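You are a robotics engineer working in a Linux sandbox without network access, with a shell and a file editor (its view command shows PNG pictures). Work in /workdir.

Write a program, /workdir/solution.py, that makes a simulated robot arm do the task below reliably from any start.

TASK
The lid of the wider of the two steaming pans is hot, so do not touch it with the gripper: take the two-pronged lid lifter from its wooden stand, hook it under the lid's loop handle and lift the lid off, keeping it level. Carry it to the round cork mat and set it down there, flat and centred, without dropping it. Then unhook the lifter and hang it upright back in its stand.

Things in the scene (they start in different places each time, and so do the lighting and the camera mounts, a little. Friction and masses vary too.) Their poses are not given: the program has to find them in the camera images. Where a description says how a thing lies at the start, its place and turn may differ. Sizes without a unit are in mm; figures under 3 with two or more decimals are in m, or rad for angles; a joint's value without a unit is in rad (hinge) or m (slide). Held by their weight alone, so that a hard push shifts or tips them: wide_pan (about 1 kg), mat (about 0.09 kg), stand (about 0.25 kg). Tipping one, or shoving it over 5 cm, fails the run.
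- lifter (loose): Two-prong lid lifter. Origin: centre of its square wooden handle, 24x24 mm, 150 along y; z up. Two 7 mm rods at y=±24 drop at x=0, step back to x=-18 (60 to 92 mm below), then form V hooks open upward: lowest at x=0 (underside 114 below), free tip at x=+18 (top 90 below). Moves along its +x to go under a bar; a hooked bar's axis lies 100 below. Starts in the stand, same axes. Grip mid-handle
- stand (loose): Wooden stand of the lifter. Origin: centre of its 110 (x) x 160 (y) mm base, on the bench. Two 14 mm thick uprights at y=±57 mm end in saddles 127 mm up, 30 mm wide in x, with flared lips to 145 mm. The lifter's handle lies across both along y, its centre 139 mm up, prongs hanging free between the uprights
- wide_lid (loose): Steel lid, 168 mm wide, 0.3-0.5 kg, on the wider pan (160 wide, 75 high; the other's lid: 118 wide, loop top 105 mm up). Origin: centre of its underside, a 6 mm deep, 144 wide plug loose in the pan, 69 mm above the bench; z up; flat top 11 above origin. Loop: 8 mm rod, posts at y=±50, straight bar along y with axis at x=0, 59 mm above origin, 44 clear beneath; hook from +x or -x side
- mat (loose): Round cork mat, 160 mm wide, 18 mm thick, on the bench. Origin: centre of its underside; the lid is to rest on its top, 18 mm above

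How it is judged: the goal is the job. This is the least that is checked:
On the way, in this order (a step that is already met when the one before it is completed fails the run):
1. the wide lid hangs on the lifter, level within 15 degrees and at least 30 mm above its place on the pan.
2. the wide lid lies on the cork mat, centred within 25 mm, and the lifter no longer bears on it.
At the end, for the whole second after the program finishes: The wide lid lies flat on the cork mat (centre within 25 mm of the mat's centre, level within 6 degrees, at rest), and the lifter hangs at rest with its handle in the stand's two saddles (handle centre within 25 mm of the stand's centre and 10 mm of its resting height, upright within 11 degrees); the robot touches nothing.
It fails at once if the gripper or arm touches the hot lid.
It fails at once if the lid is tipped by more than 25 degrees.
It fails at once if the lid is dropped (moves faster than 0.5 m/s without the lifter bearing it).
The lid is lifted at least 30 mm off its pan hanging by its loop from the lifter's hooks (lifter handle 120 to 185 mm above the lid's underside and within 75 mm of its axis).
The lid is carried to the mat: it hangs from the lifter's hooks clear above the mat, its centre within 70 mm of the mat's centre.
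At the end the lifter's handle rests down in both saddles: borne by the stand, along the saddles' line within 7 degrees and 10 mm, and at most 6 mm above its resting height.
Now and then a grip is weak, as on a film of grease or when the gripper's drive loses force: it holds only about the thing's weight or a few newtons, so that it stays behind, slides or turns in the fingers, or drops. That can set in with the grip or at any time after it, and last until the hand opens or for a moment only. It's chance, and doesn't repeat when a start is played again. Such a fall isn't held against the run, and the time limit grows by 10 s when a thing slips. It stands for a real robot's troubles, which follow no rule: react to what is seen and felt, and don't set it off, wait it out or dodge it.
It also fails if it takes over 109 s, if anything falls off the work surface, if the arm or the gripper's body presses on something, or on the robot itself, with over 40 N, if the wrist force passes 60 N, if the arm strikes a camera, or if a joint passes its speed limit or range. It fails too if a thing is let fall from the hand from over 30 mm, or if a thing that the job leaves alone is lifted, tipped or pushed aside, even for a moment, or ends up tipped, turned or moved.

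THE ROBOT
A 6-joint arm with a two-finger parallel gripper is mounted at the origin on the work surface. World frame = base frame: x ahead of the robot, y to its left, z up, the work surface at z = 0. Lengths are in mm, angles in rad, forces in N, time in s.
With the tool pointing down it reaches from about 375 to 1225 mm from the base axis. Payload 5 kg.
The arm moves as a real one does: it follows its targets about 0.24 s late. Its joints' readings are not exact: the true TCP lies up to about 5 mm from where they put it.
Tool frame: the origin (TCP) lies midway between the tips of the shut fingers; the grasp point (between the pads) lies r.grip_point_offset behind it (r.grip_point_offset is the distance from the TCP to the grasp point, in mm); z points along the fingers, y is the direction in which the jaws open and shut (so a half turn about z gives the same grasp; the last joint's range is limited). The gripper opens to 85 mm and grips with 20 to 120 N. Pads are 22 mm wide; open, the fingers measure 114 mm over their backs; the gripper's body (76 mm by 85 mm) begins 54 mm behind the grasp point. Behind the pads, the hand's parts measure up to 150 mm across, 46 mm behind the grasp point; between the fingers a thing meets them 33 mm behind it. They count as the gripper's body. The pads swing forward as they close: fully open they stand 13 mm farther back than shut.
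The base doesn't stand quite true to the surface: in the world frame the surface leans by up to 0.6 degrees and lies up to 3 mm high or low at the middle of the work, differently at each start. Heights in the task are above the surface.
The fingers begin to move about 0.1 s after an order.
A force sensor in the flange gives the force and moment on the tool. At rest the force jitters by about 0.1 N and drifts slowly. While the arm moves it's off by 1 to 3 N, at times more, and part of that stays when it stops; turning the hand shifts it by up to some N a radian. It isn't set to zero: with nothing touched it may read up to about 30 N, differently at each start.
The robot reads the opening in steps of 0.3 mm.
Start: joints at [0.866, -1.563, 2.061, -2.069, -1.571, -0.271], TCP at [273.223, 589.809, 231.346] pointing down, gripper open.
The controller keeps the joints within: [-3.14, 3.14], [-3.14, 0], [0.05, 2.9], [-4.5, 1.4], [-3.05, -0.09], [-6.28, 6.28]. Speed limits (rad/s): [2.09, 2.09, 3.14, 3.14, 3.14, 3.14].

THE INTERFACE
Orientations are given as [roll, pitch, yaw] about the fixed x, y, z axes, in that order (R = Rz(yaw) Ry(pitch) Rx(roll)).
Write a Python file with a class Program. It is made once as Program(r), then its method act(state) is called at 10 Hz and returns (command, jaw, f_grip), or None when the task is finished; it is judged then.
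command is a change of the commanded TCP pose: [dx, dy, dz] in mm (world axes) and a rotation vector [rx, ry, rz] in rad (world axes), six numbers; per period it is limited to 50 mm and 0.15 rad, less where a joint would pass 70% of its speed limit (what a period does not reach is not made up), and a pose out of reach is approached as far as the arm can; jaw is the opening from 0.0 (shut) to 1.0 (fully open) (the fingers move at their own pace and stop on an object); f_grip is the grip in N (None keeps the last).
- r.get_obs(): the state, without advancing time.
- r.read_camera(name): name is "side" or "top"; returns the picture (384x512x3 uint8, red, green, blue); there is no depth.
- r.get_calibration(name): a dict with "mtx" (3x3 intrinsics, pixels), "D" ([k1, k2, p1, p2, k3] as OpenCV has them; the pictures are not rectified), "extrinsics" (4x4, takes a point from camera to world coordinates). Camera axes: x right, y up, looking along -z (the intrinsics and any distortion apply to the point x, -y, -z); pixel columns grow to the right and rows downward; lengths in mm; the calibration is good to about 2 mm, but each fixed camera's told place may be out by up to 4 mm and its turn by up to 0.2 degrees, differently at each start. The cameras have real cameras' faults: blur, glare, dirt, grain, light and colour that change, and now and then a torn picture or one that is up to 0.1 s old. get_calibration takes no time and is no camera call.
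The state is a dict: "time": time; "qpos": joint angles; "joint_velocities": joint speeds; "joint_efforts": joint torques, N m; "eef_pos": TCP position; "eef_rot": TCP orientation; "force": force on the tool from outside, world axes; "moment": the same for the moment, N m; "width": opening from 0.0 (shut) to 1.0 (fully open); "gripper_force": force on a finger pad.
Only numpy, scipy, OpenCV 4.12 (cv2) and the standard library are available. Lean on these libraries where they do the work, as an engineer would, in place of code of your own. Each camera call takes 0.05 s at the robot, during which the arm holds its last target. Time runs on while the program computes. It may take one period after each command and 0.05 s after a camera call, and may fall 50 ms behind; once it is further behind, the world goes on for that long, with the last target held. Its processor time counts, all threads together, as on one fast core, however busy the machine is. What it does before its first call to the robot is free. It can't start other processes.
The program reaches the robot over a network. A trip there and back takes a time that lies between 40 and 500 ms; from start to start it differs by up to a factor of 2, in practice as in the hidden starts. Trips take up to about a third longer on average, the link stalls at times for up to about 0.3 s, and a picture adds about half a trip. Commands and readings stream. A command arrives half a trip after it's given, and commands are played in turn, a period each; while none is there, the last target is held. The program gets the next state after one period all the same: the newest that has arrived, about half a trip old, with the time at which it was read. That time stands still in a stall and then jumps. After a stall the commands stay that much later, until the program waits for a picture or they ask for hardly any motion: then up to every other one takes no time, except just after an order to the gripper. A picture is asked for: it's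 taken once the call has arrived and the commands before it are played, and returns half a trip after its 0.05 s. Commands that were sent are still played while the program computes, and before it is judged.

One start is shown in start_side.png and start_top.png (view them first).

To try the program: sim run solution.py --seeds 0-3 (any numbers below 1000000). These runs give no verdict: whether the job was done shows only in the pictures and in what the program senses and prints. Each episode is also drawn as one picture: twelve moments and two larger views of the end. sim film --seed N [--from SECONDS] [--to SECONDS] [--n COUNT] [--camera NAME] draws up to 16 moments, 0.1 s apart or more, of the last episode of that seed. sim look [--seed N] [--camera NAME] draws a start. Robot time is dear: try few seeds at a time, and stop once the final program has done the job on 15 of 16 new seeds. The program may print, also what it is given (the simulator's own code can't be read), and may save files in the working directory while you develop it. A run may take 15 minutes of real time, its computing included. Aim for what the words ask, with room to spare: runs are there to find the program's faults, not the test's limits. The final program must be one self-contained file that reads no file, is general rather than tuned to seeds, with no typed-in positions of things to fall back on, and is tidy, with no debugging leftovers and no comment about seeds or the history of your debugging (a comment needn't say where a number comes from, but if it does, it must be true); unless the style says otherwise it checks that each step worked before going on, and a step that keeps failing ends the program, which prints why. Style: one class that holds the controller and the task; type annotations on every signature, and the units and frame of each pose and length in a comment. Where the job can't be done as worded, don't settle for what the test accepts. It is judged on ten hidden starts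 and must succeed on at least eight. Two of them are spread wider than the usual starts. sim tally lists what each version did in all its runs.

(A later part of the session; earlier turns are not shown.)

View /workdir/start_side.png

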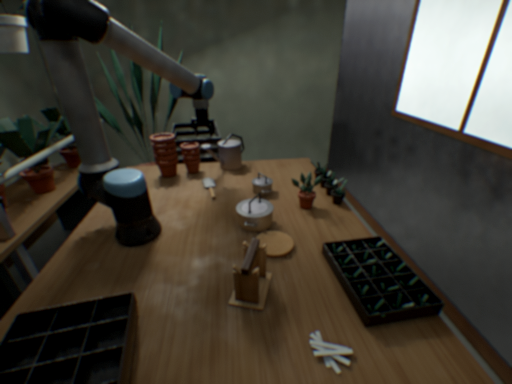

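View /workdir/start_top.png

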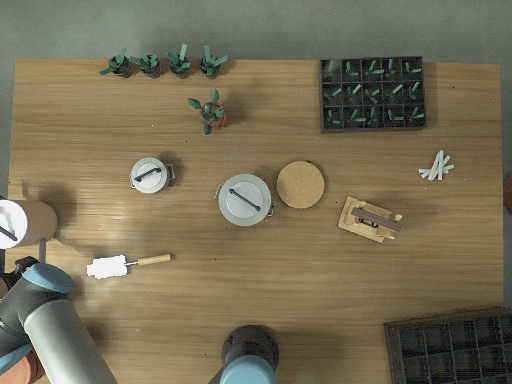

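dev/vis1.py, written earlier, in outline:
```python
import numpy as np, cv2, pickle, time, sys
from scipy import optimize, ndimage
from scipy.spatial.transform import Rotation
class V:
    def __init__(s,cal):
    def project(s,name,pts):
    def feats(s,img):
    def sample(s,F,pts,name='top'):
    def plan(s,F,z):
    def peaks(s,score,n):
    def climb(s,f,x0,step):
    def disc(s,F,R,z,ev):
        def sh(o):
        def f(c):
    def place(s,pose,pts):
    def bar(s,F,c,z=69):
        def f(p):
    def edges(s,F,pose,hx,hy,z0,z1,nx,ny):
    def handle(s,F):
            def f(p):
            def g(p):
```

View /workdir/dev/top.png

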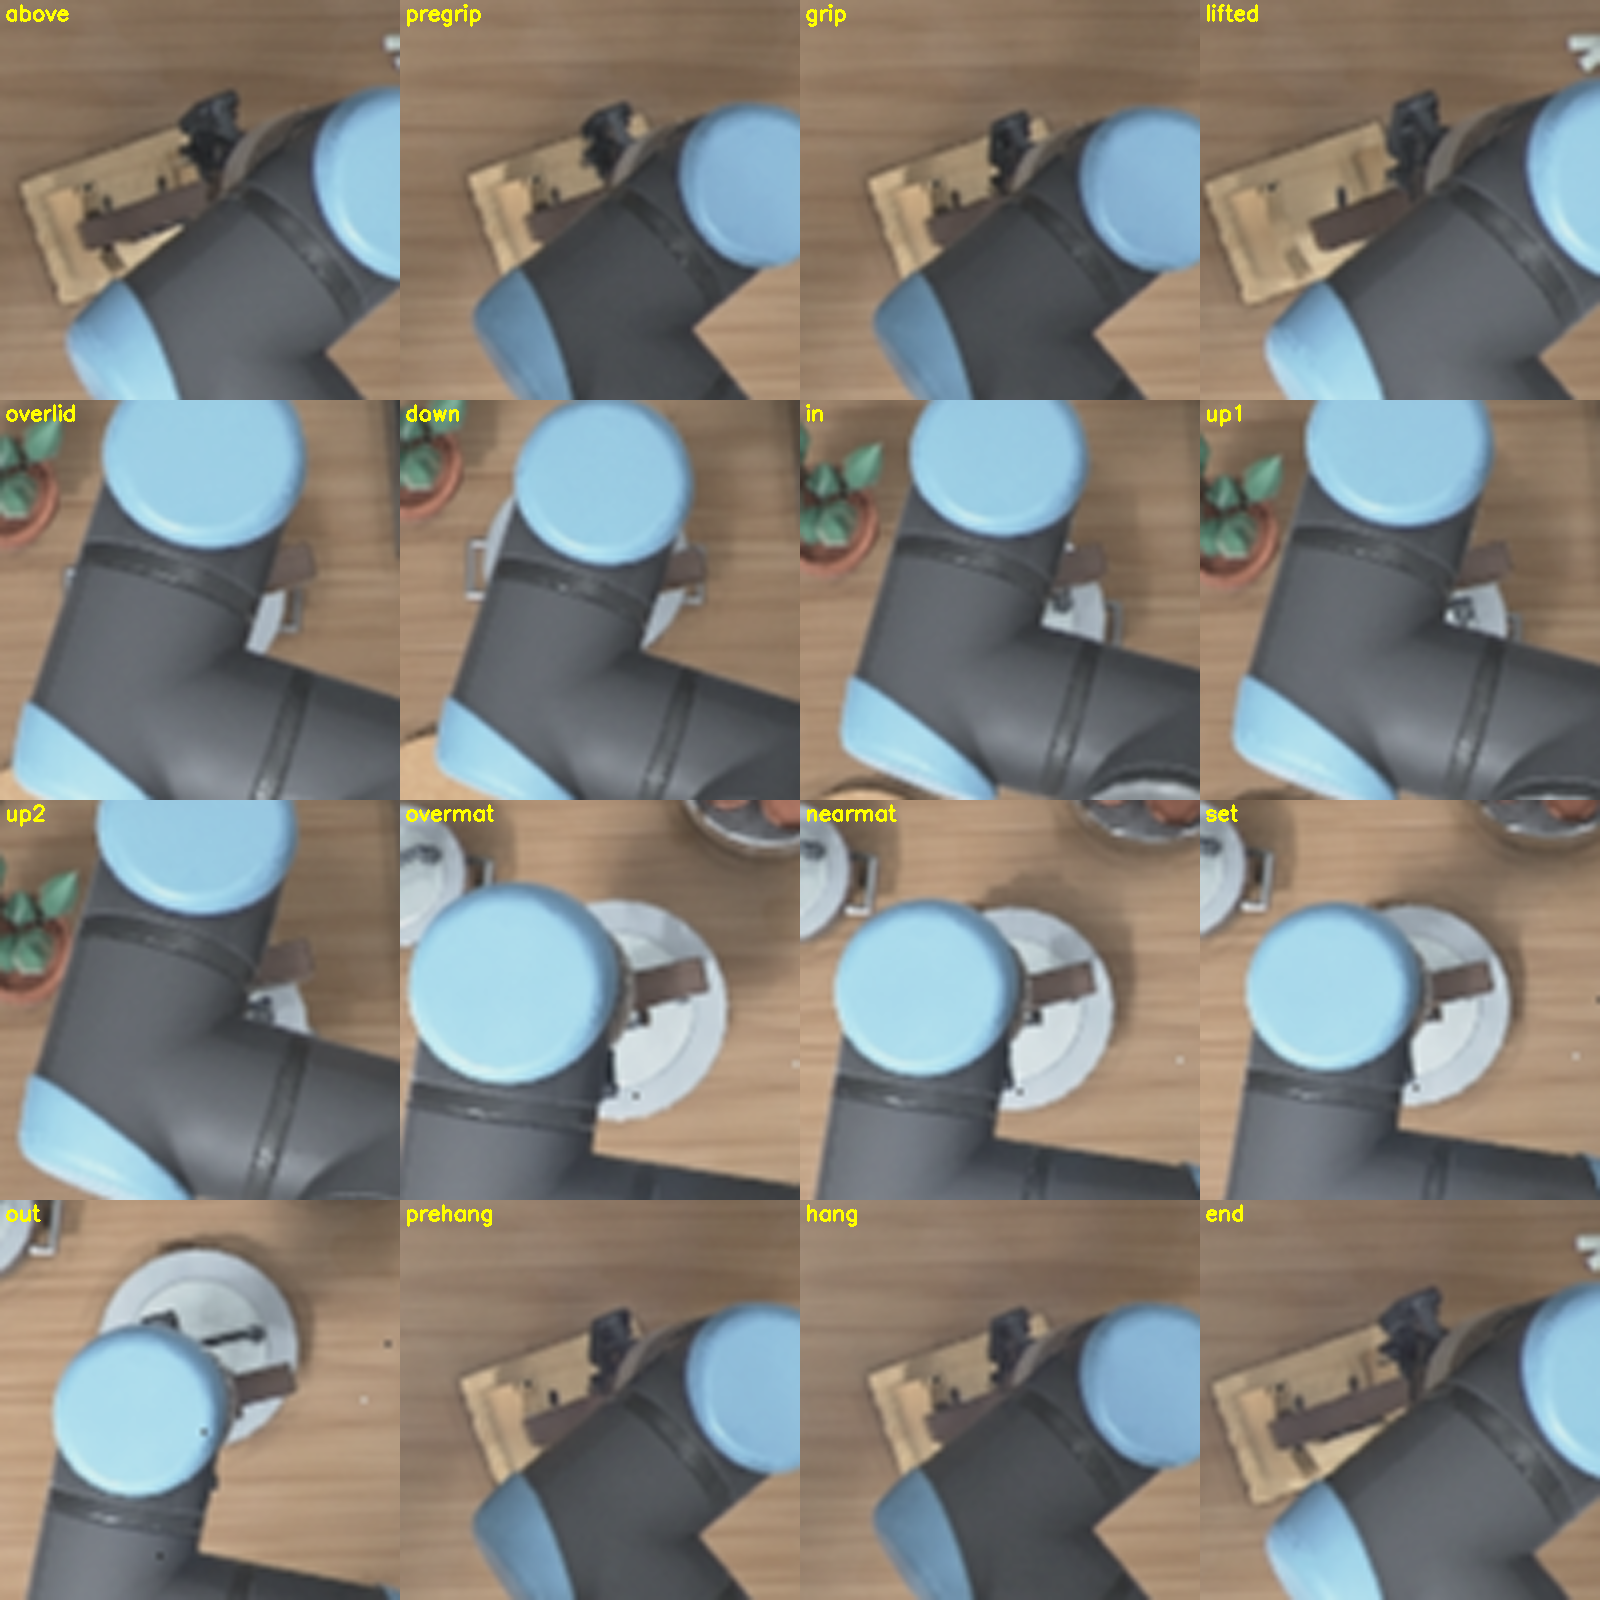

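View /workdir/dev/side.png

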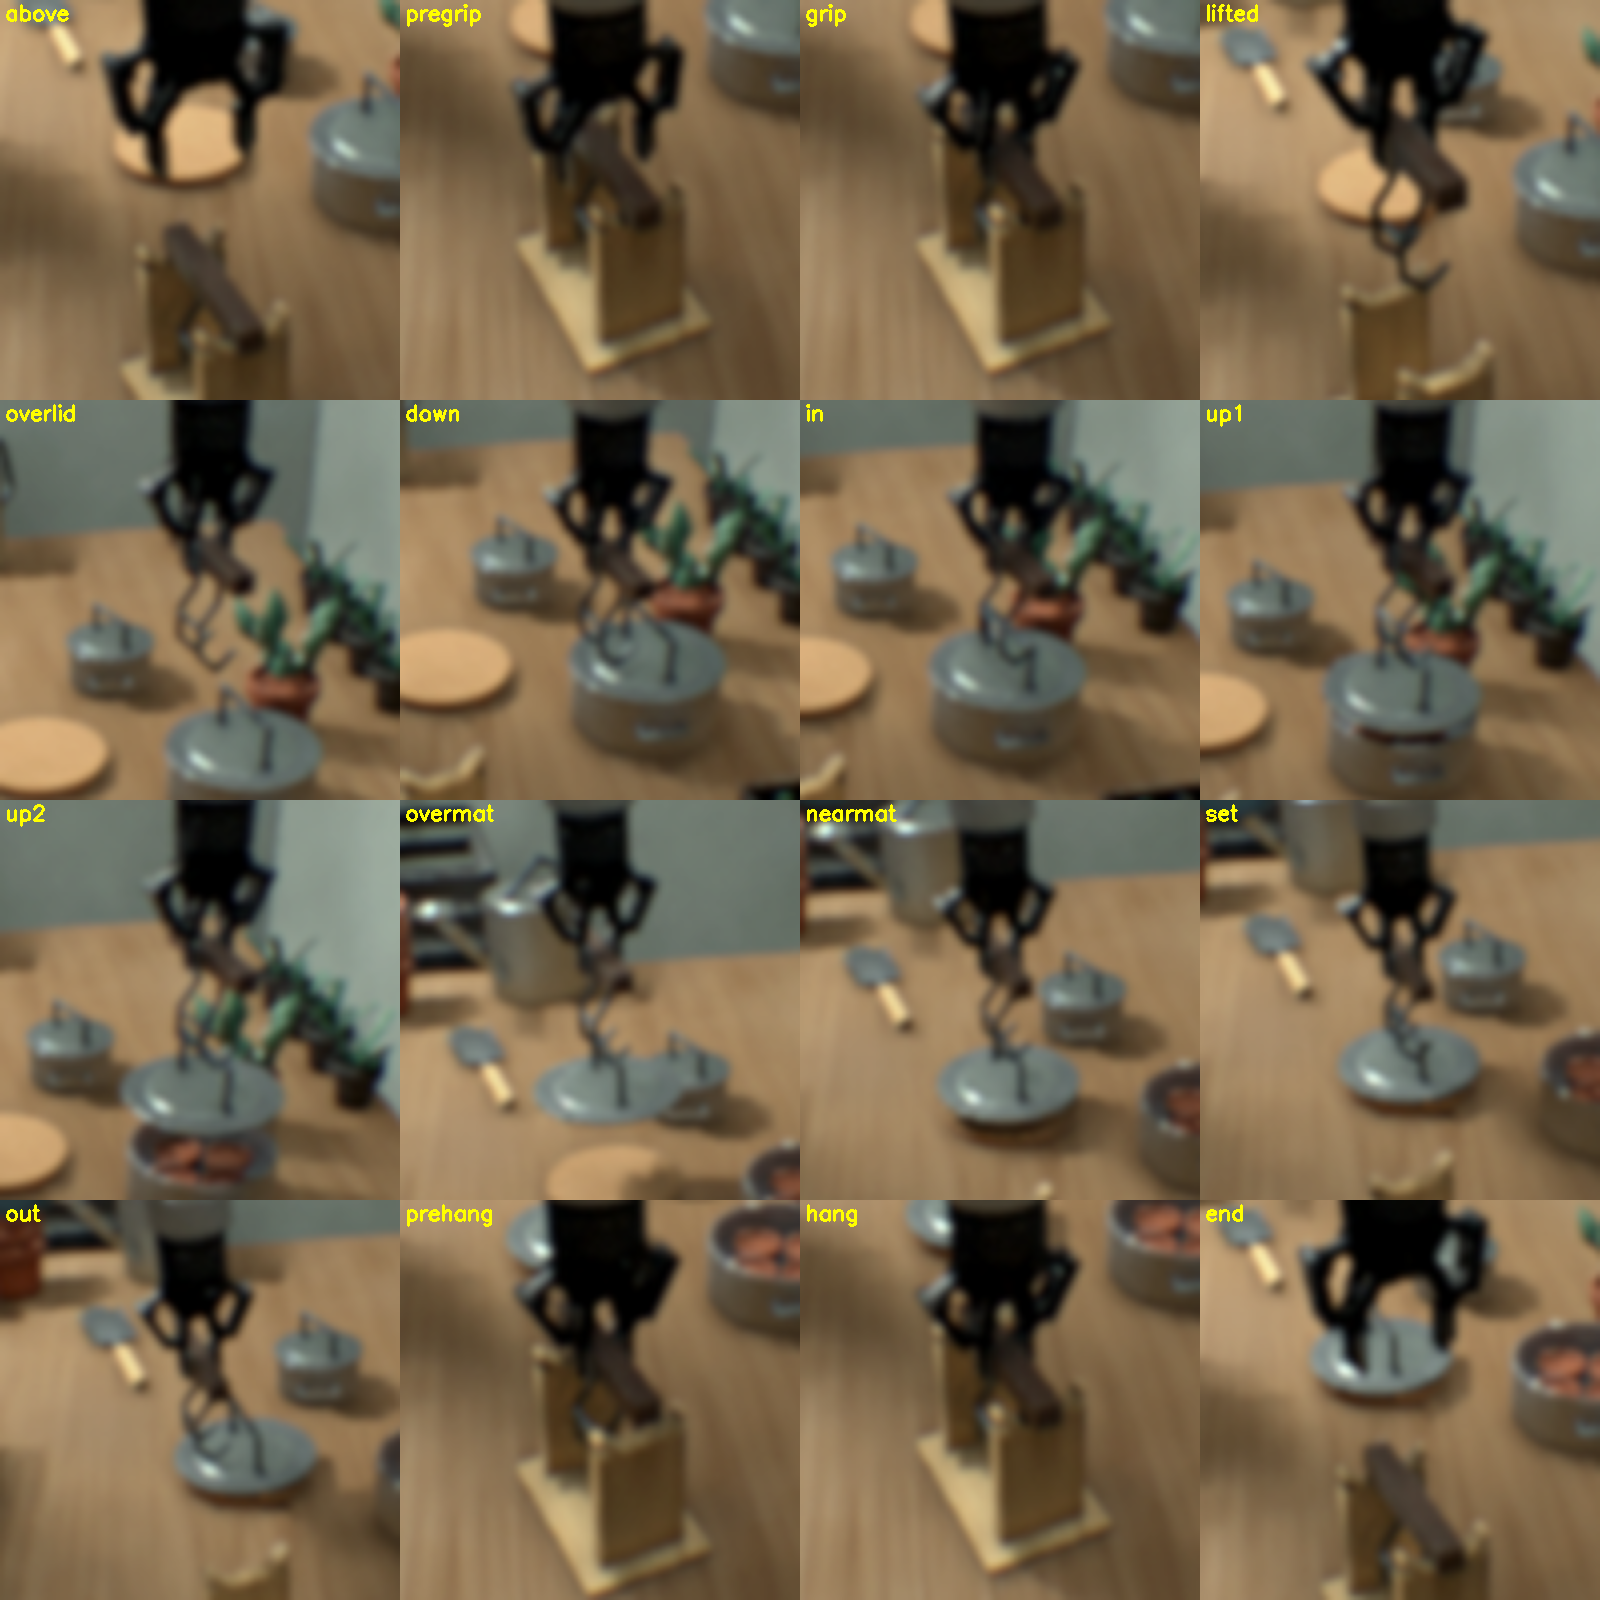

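```bash
cd /workdir; cat > dev/t1.py <<'E'
import pickle,sys,numpy as np,cv2
sys.path.insert(0,'dev'); from vis1 import *
d=pickle.load(open(sys.argv[1],'rb')); v=V(d['cal']); np.set_printoptions(precision=2,suppress=True,linewidth=200)
path=np.array([(0,-30),(0,-42),(-18,-60),(-18,-92),(0,-110.5),(18,-93.5)])
pts=np.concatenate([np.linspace(a,b,int(np.linalg.norm(a-b)/3)) for a,b in zip(path,path[1:])])
M=np.concatenate([np.c_[pts[:,0],np.full(len(pts),y),pts[:,1]] for y in(-24,24)])
def ridge(im):
    L=v.feats(im)[...,0]; return cv2.morphologyEx(L,cv2.MORPH_BLACKHAT,cv2.getStructuringElement(cv2.MORPH_ELLIPSE,(7,7)))
B=ridge(d['pics'][0]['side']); ims=[]
for p in d['pics'][4:-2]:
    st=p['st']; yaw=st['eef_rot'][2]-np.pi/2; R=np.maximum(ridge(p['side'])-B,0); R=R/(R+0.2); res=[]
    for fl in(0,np.pi):
        P=v.place([*st['eef_pos'][:2],yaw+fl],M)+[0,0,st['eef_pos'][2]+23.7]
        g=np.array([(x,0,z) for x in np.arange(-12,13,1.) for z in np.arange(-45,16,1.)])
        s=v.sample(R,P[None]+g[:,None],'side')[...,0].mean(1); res.append((g[s.argmax()],s.max(),P+g[s.argmax()]))
    print(p['tag'],[(r[0],round(float(r[1]),2)) for r in res])
    u=v.project('side',st['eef_pos']-[0,0,40]).astype(int)-25
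    im=cv2.resize(p['side'][u[1]:u[1]+50,u[0]:u[0]+50,::-1],None,fx=8,fy=8,interpolation=cv2.INTER_CUBIC)
    for q in (v.project('side',res[0][2])-u+.5)*8: cv2.circle(im,tuple(q.astype(int)),1,(0,255,255),-1)
    ims.append(im)
while len(ims)%4: ims.append(ims[0]*0)
cv2.imwrite('dev/a.png',np.vstack([np.hstack(ims[i:i+4]) for i in range(0,len(ims),4)]))
# plant height
im=cv2.resize(d['pics'][0]['side'][150:230,270:350,::-1],None,fx=8,fy=8,interpolation=cv2.INTER_CUBIC)
F=v.feats(d['pics'][0]['top']); P=v.plan(F,100); g=(P[...,2]<-0.3)&(v.grid[...,0]<900)&(v.grid[...,1]>-100)&(v.grid[...,1]<400); c=v.grid[g].mean(0); print(c,v.grid[g].min(0),v.grid[g].max(0))
for z in range(0,260,50):
    q=(v.project('side',np.r_[c,z])-[270,150]+.5)*8; cv2.putText(im,f'-{z}',tuple(q.astype(int)),0,.5,(0,255,255),1)
cv2.imwrite('dev/b.png',im)
for l in d['log']:
    if l['tag']=='in': print(l['eef_pos'][2].round(1),l['joint_efforts'],l['joint_velocities']*100)
E
python3 dev/t1.py dev/e0.pkl
```

View /workdir/dev/a.png

View /workdir/dev/b.png

```text
lifted [(array([ 4.,  0., -6.]), 0.56), (array([ 2.,  0., -7.]), 0.33)]
overlid [(array([ 4.,  0., -5.]), 0.54), (array([ 3.,  0., -5.]), 0.37)]
down [(array([ 4.,  0., -7.]), 0.47), (array([ 2.,  0., -6.]), 0.3)]
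in [(array([ 6.,  0., -8.]), 0.41), (array([ 6.,  0., -9.]), 0.29)]
up1 [(array([ 5.,  0., -5.]), 0.38), (array([ 3.,  0., -4.]), 0.21)]
up2 [(array([ 5.,  0., -4.]), 0.37), (array([ 4.,  0., -2.]), 0.25)]
overmat [(array([ 3.,  0., -6.]), 0.44), (array([-8.,  0., 15.]), 0.34)]
nearmat [(array([ 4.,  0., -6.]), 0.53), (array([ 3.,  0., 15.]), 0.37)]
set [(array([ 5.,  0., -5.]), 0.46), (array([ 5.,  0., 15.]), 0.38)]
out [(array([ 4.,  0., -6.]), 0.51), (array([ 6.,  0., 15.]), 0.44)]
prehang [(array([12.,  0.,  5.]), 0.18), (array([6., 0., 0.]), 0.21)]
[800.41 124.5 ] [750.  66.] [870. 183.]
180.1 [ -0.09 -53.11 -41.28  -4.45  -0.    -0.  ] [ 0.04  0.03 -0.07  0.04 -0.13  0.01]
180.1 [ -0.09 -53.12 -41.27  -4.44  -0.01   0.01] [-0.08 -0.   -0.02 -0.04 -0.05 -0.06]
180.1 [ -0.09 -53.17 -41.3   -4.44  -0.03   0.02] [ 0.02 -0.05 -0.03  0.03  0.03  0.01]
180.1 [ -0.1  -53.23 -41.32  -4.42   0.01  -0.  ] [-0.02 -0.13 -0.18  0.34  0.04 -0.05]
180.3 [ -0.1  -53.22 -41.36  -4.42  -0.01  -0.01] [-0.03 -0.25 -0.18  0.43 -0.   -0.04]
180.7 [ -0.11 -53.27 -41.37  -4.44  -0.01  -0.  ] [-0.05 -0.41 -0.38  0.83  0.02  0.07]
181.2 [ -0.11 -53.23 -41.39  -4.43  -0.    -0.01] [-0.04 -0.61 -0.54  1.12  0.01  0.  ]
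181.9 [ -0.1  -53.22 -41.46  -4.46  -0.01  -0.01] [ 0.   -0.73 -0.59  1.24 -0.   -0.02]
182.7 [ -0.09 -53.14 -41.46  -4.41  -0.    -0.01] [ 0.03 -0.9  -0.84  1.76 -0.01  0.02]
183.7 [ -0.1  -53.07 -41.53  -4.42  -0.01   0.01] [ 0.05 -1.01 -1.05  2.07 -0.11 -0.01]
184.9 [ -0.08 -53.03 -41.58  -4.44   0.    -0.02] [-0.03 -1.2  -1.15  2.42  0.09 -0.01]
186.1 [ -0.1  -52.93 -41.61  -4.43  -0.01  -0.01] [-0.03 -1.36 -1.22  2.55 -0.06  0.02]
187.6 [ -0.1  -52.87 -41.68  -4.42  -0.02  -0.  ] [ 0.04 -1.43 -1.41  2.89  0.02 -0.04]
189.0 [ -0.11 -52.77 -41.74  -4.42   0.01  -0.  ] [ 0.01 -1.57 -1.48  3.06  0.13 -0.02]
190.8 [ -0.11 -52.66 -41.82  -4.44  -0.01   0.01] [ 0.01 -1.61 -1.72  3.34  0.05 -0.03]
192.6 [ -0.09 -52.54 -41.89  -4.43  -0.01   0.  ] [-0.03 -1.67 -1.68  3.5   0.04 -0.05]
194.2 [ -0.1  -52.46 -41.95  -4.45   0.     0.01] [-0.01 -1.77 -1.65  3.45  0.09  0.04]
196.2 [ -0.12 -52.31 -42.02  -4.43   0.01  -0.01] [ 0.02 -1.83 -1.77  3.63  0.02 -0.1 ]
198.1 [ -0.11 -52.21 -42.08  -4.45  -0.01  -0.  ] [-0.04 -1.81 -1.81  3.65 -0.08 -0.01]
200.1 [ -0.32 -52.84 -42.33  -4.3   -0.19   0.01] [ 0.01 -1.75 -1.85  3.71  0.02 -0.05]
201.7 [ -0.21 -52.53 -42.46  -4.39  -0.1   -0.  ] [ 0.   -1.74 -1.9   3.66 -0.04  0.01]
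203.4 [ -0.18 -54.76 -44.97  -4.98  -0.07   0.02] [-0.05 -1.72 -1.81  3.68 -0.11  0.04]
205.4 [ -0.14 -54.37 -44.75  -4.93  -0.02  -0.02] [ 0.01 -1.73 -1.77  3.54  0.02  0.03]
207.0 [ -0.16 -54.28 -44.82  -4.93  -0.05  -0.  ] [ 0.02 -1.67 -1.73  3.47  0.1  -0.01]
208.9 [ -0.11 -54.16 -44.88  -4.92  -0.02  -0.  ] [ 0.03 -1.56 -1.71  3.23 -0.07  0.03]
210.7 [ -0.11 -54.07 -44.97  -4.95  -0.03   0.01] [ 0.07 -1.51 -1.72  3.19 -0.04 -0.05]
212.3 [ -0.12 -53.97 -45.01  -4.94  -0.02   0.  ] [ 0.07 -1.36 -1.55  2.97 -0.07 -0.04]
213.8 [ -0.12 -53.88 -45.09  -4.93  -0.01  -0.01] [ 0.07 -1.24 -1.37  2.66  0.08 -0.04]
215.1 [ -0.12 -53.81 -45.13  -4.93  -0.03   0.01] [ 0.01 -1.24 -1.29  2.54 -0.08  0.03]
216.4 [ -0.12 -53.76 -45.15  -4.94  -0.03  -0.  ] [ 0.04 -1.   -1.04  2.11  0.06  0.03]
217.5 [ -0.12 -53.68 -45.22  -4.95  -0.03   0.01] [ 0.   -0.9  -0.93  1.83 -0.1  -0.02]
218.3 [ -0.12 -53.64 -45.25  -4.94  -0.03  -0.02] [ 0.01 -0.84 -0.79  1.57  0.03  0.03]
219.2 [ -0.12 -53.58 -45.27  -4.96  -0.01  -0.02] [ 0.01 -0.59 -0.68  1.23  0.13  0.05]
219.8 [ -0.12 -53.54 -45.29  -4.91  -0.03  -0.  ] [ 0.   -0.45 -0.63  1.24 -0.1  -0.01]
220.1 [ -0.12 -53.55 -45.33  -4.94  -0.03  -0.01] [-0.06 -0.27 -0.4   0.74 -0.04 -0.07]
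220.4 [ -0.12 -53.58 -45.35  -4.93  -0.03  -0.02] [-0.02 -0.15 -0.2   0.3   0.01 -0.04]
220.5 [ -0.12 -53.62 -45.4   -4.94  -0.02  -0.01] [ 0.03 -0.05 -0.08  0.24  0.04  0.04]
220.6 [ -0.1  -53.67 -45.41  -4.92  -0.01   0.01] [ 0.05  0.01  0.03  0.08 -0.    0.03]
220.6 [ -0.12 -53.68 -45.44  -4.94  -0.03   0.02] [-0.04 -0.03  0.02  0.02  0.06 -0.02]
220.6 [ -0.11 -53.68 -45.43  -4.94  -0.02  -0.01] [ 0.05  0.04  0.03 -0.04  0.09 -0.04]
220.6 [ -0.11 -53.7  -45.42  -4.91  -0.01  -0.02] [ 0.    0.04  0.03  0.01  0.16 -0.04]
```

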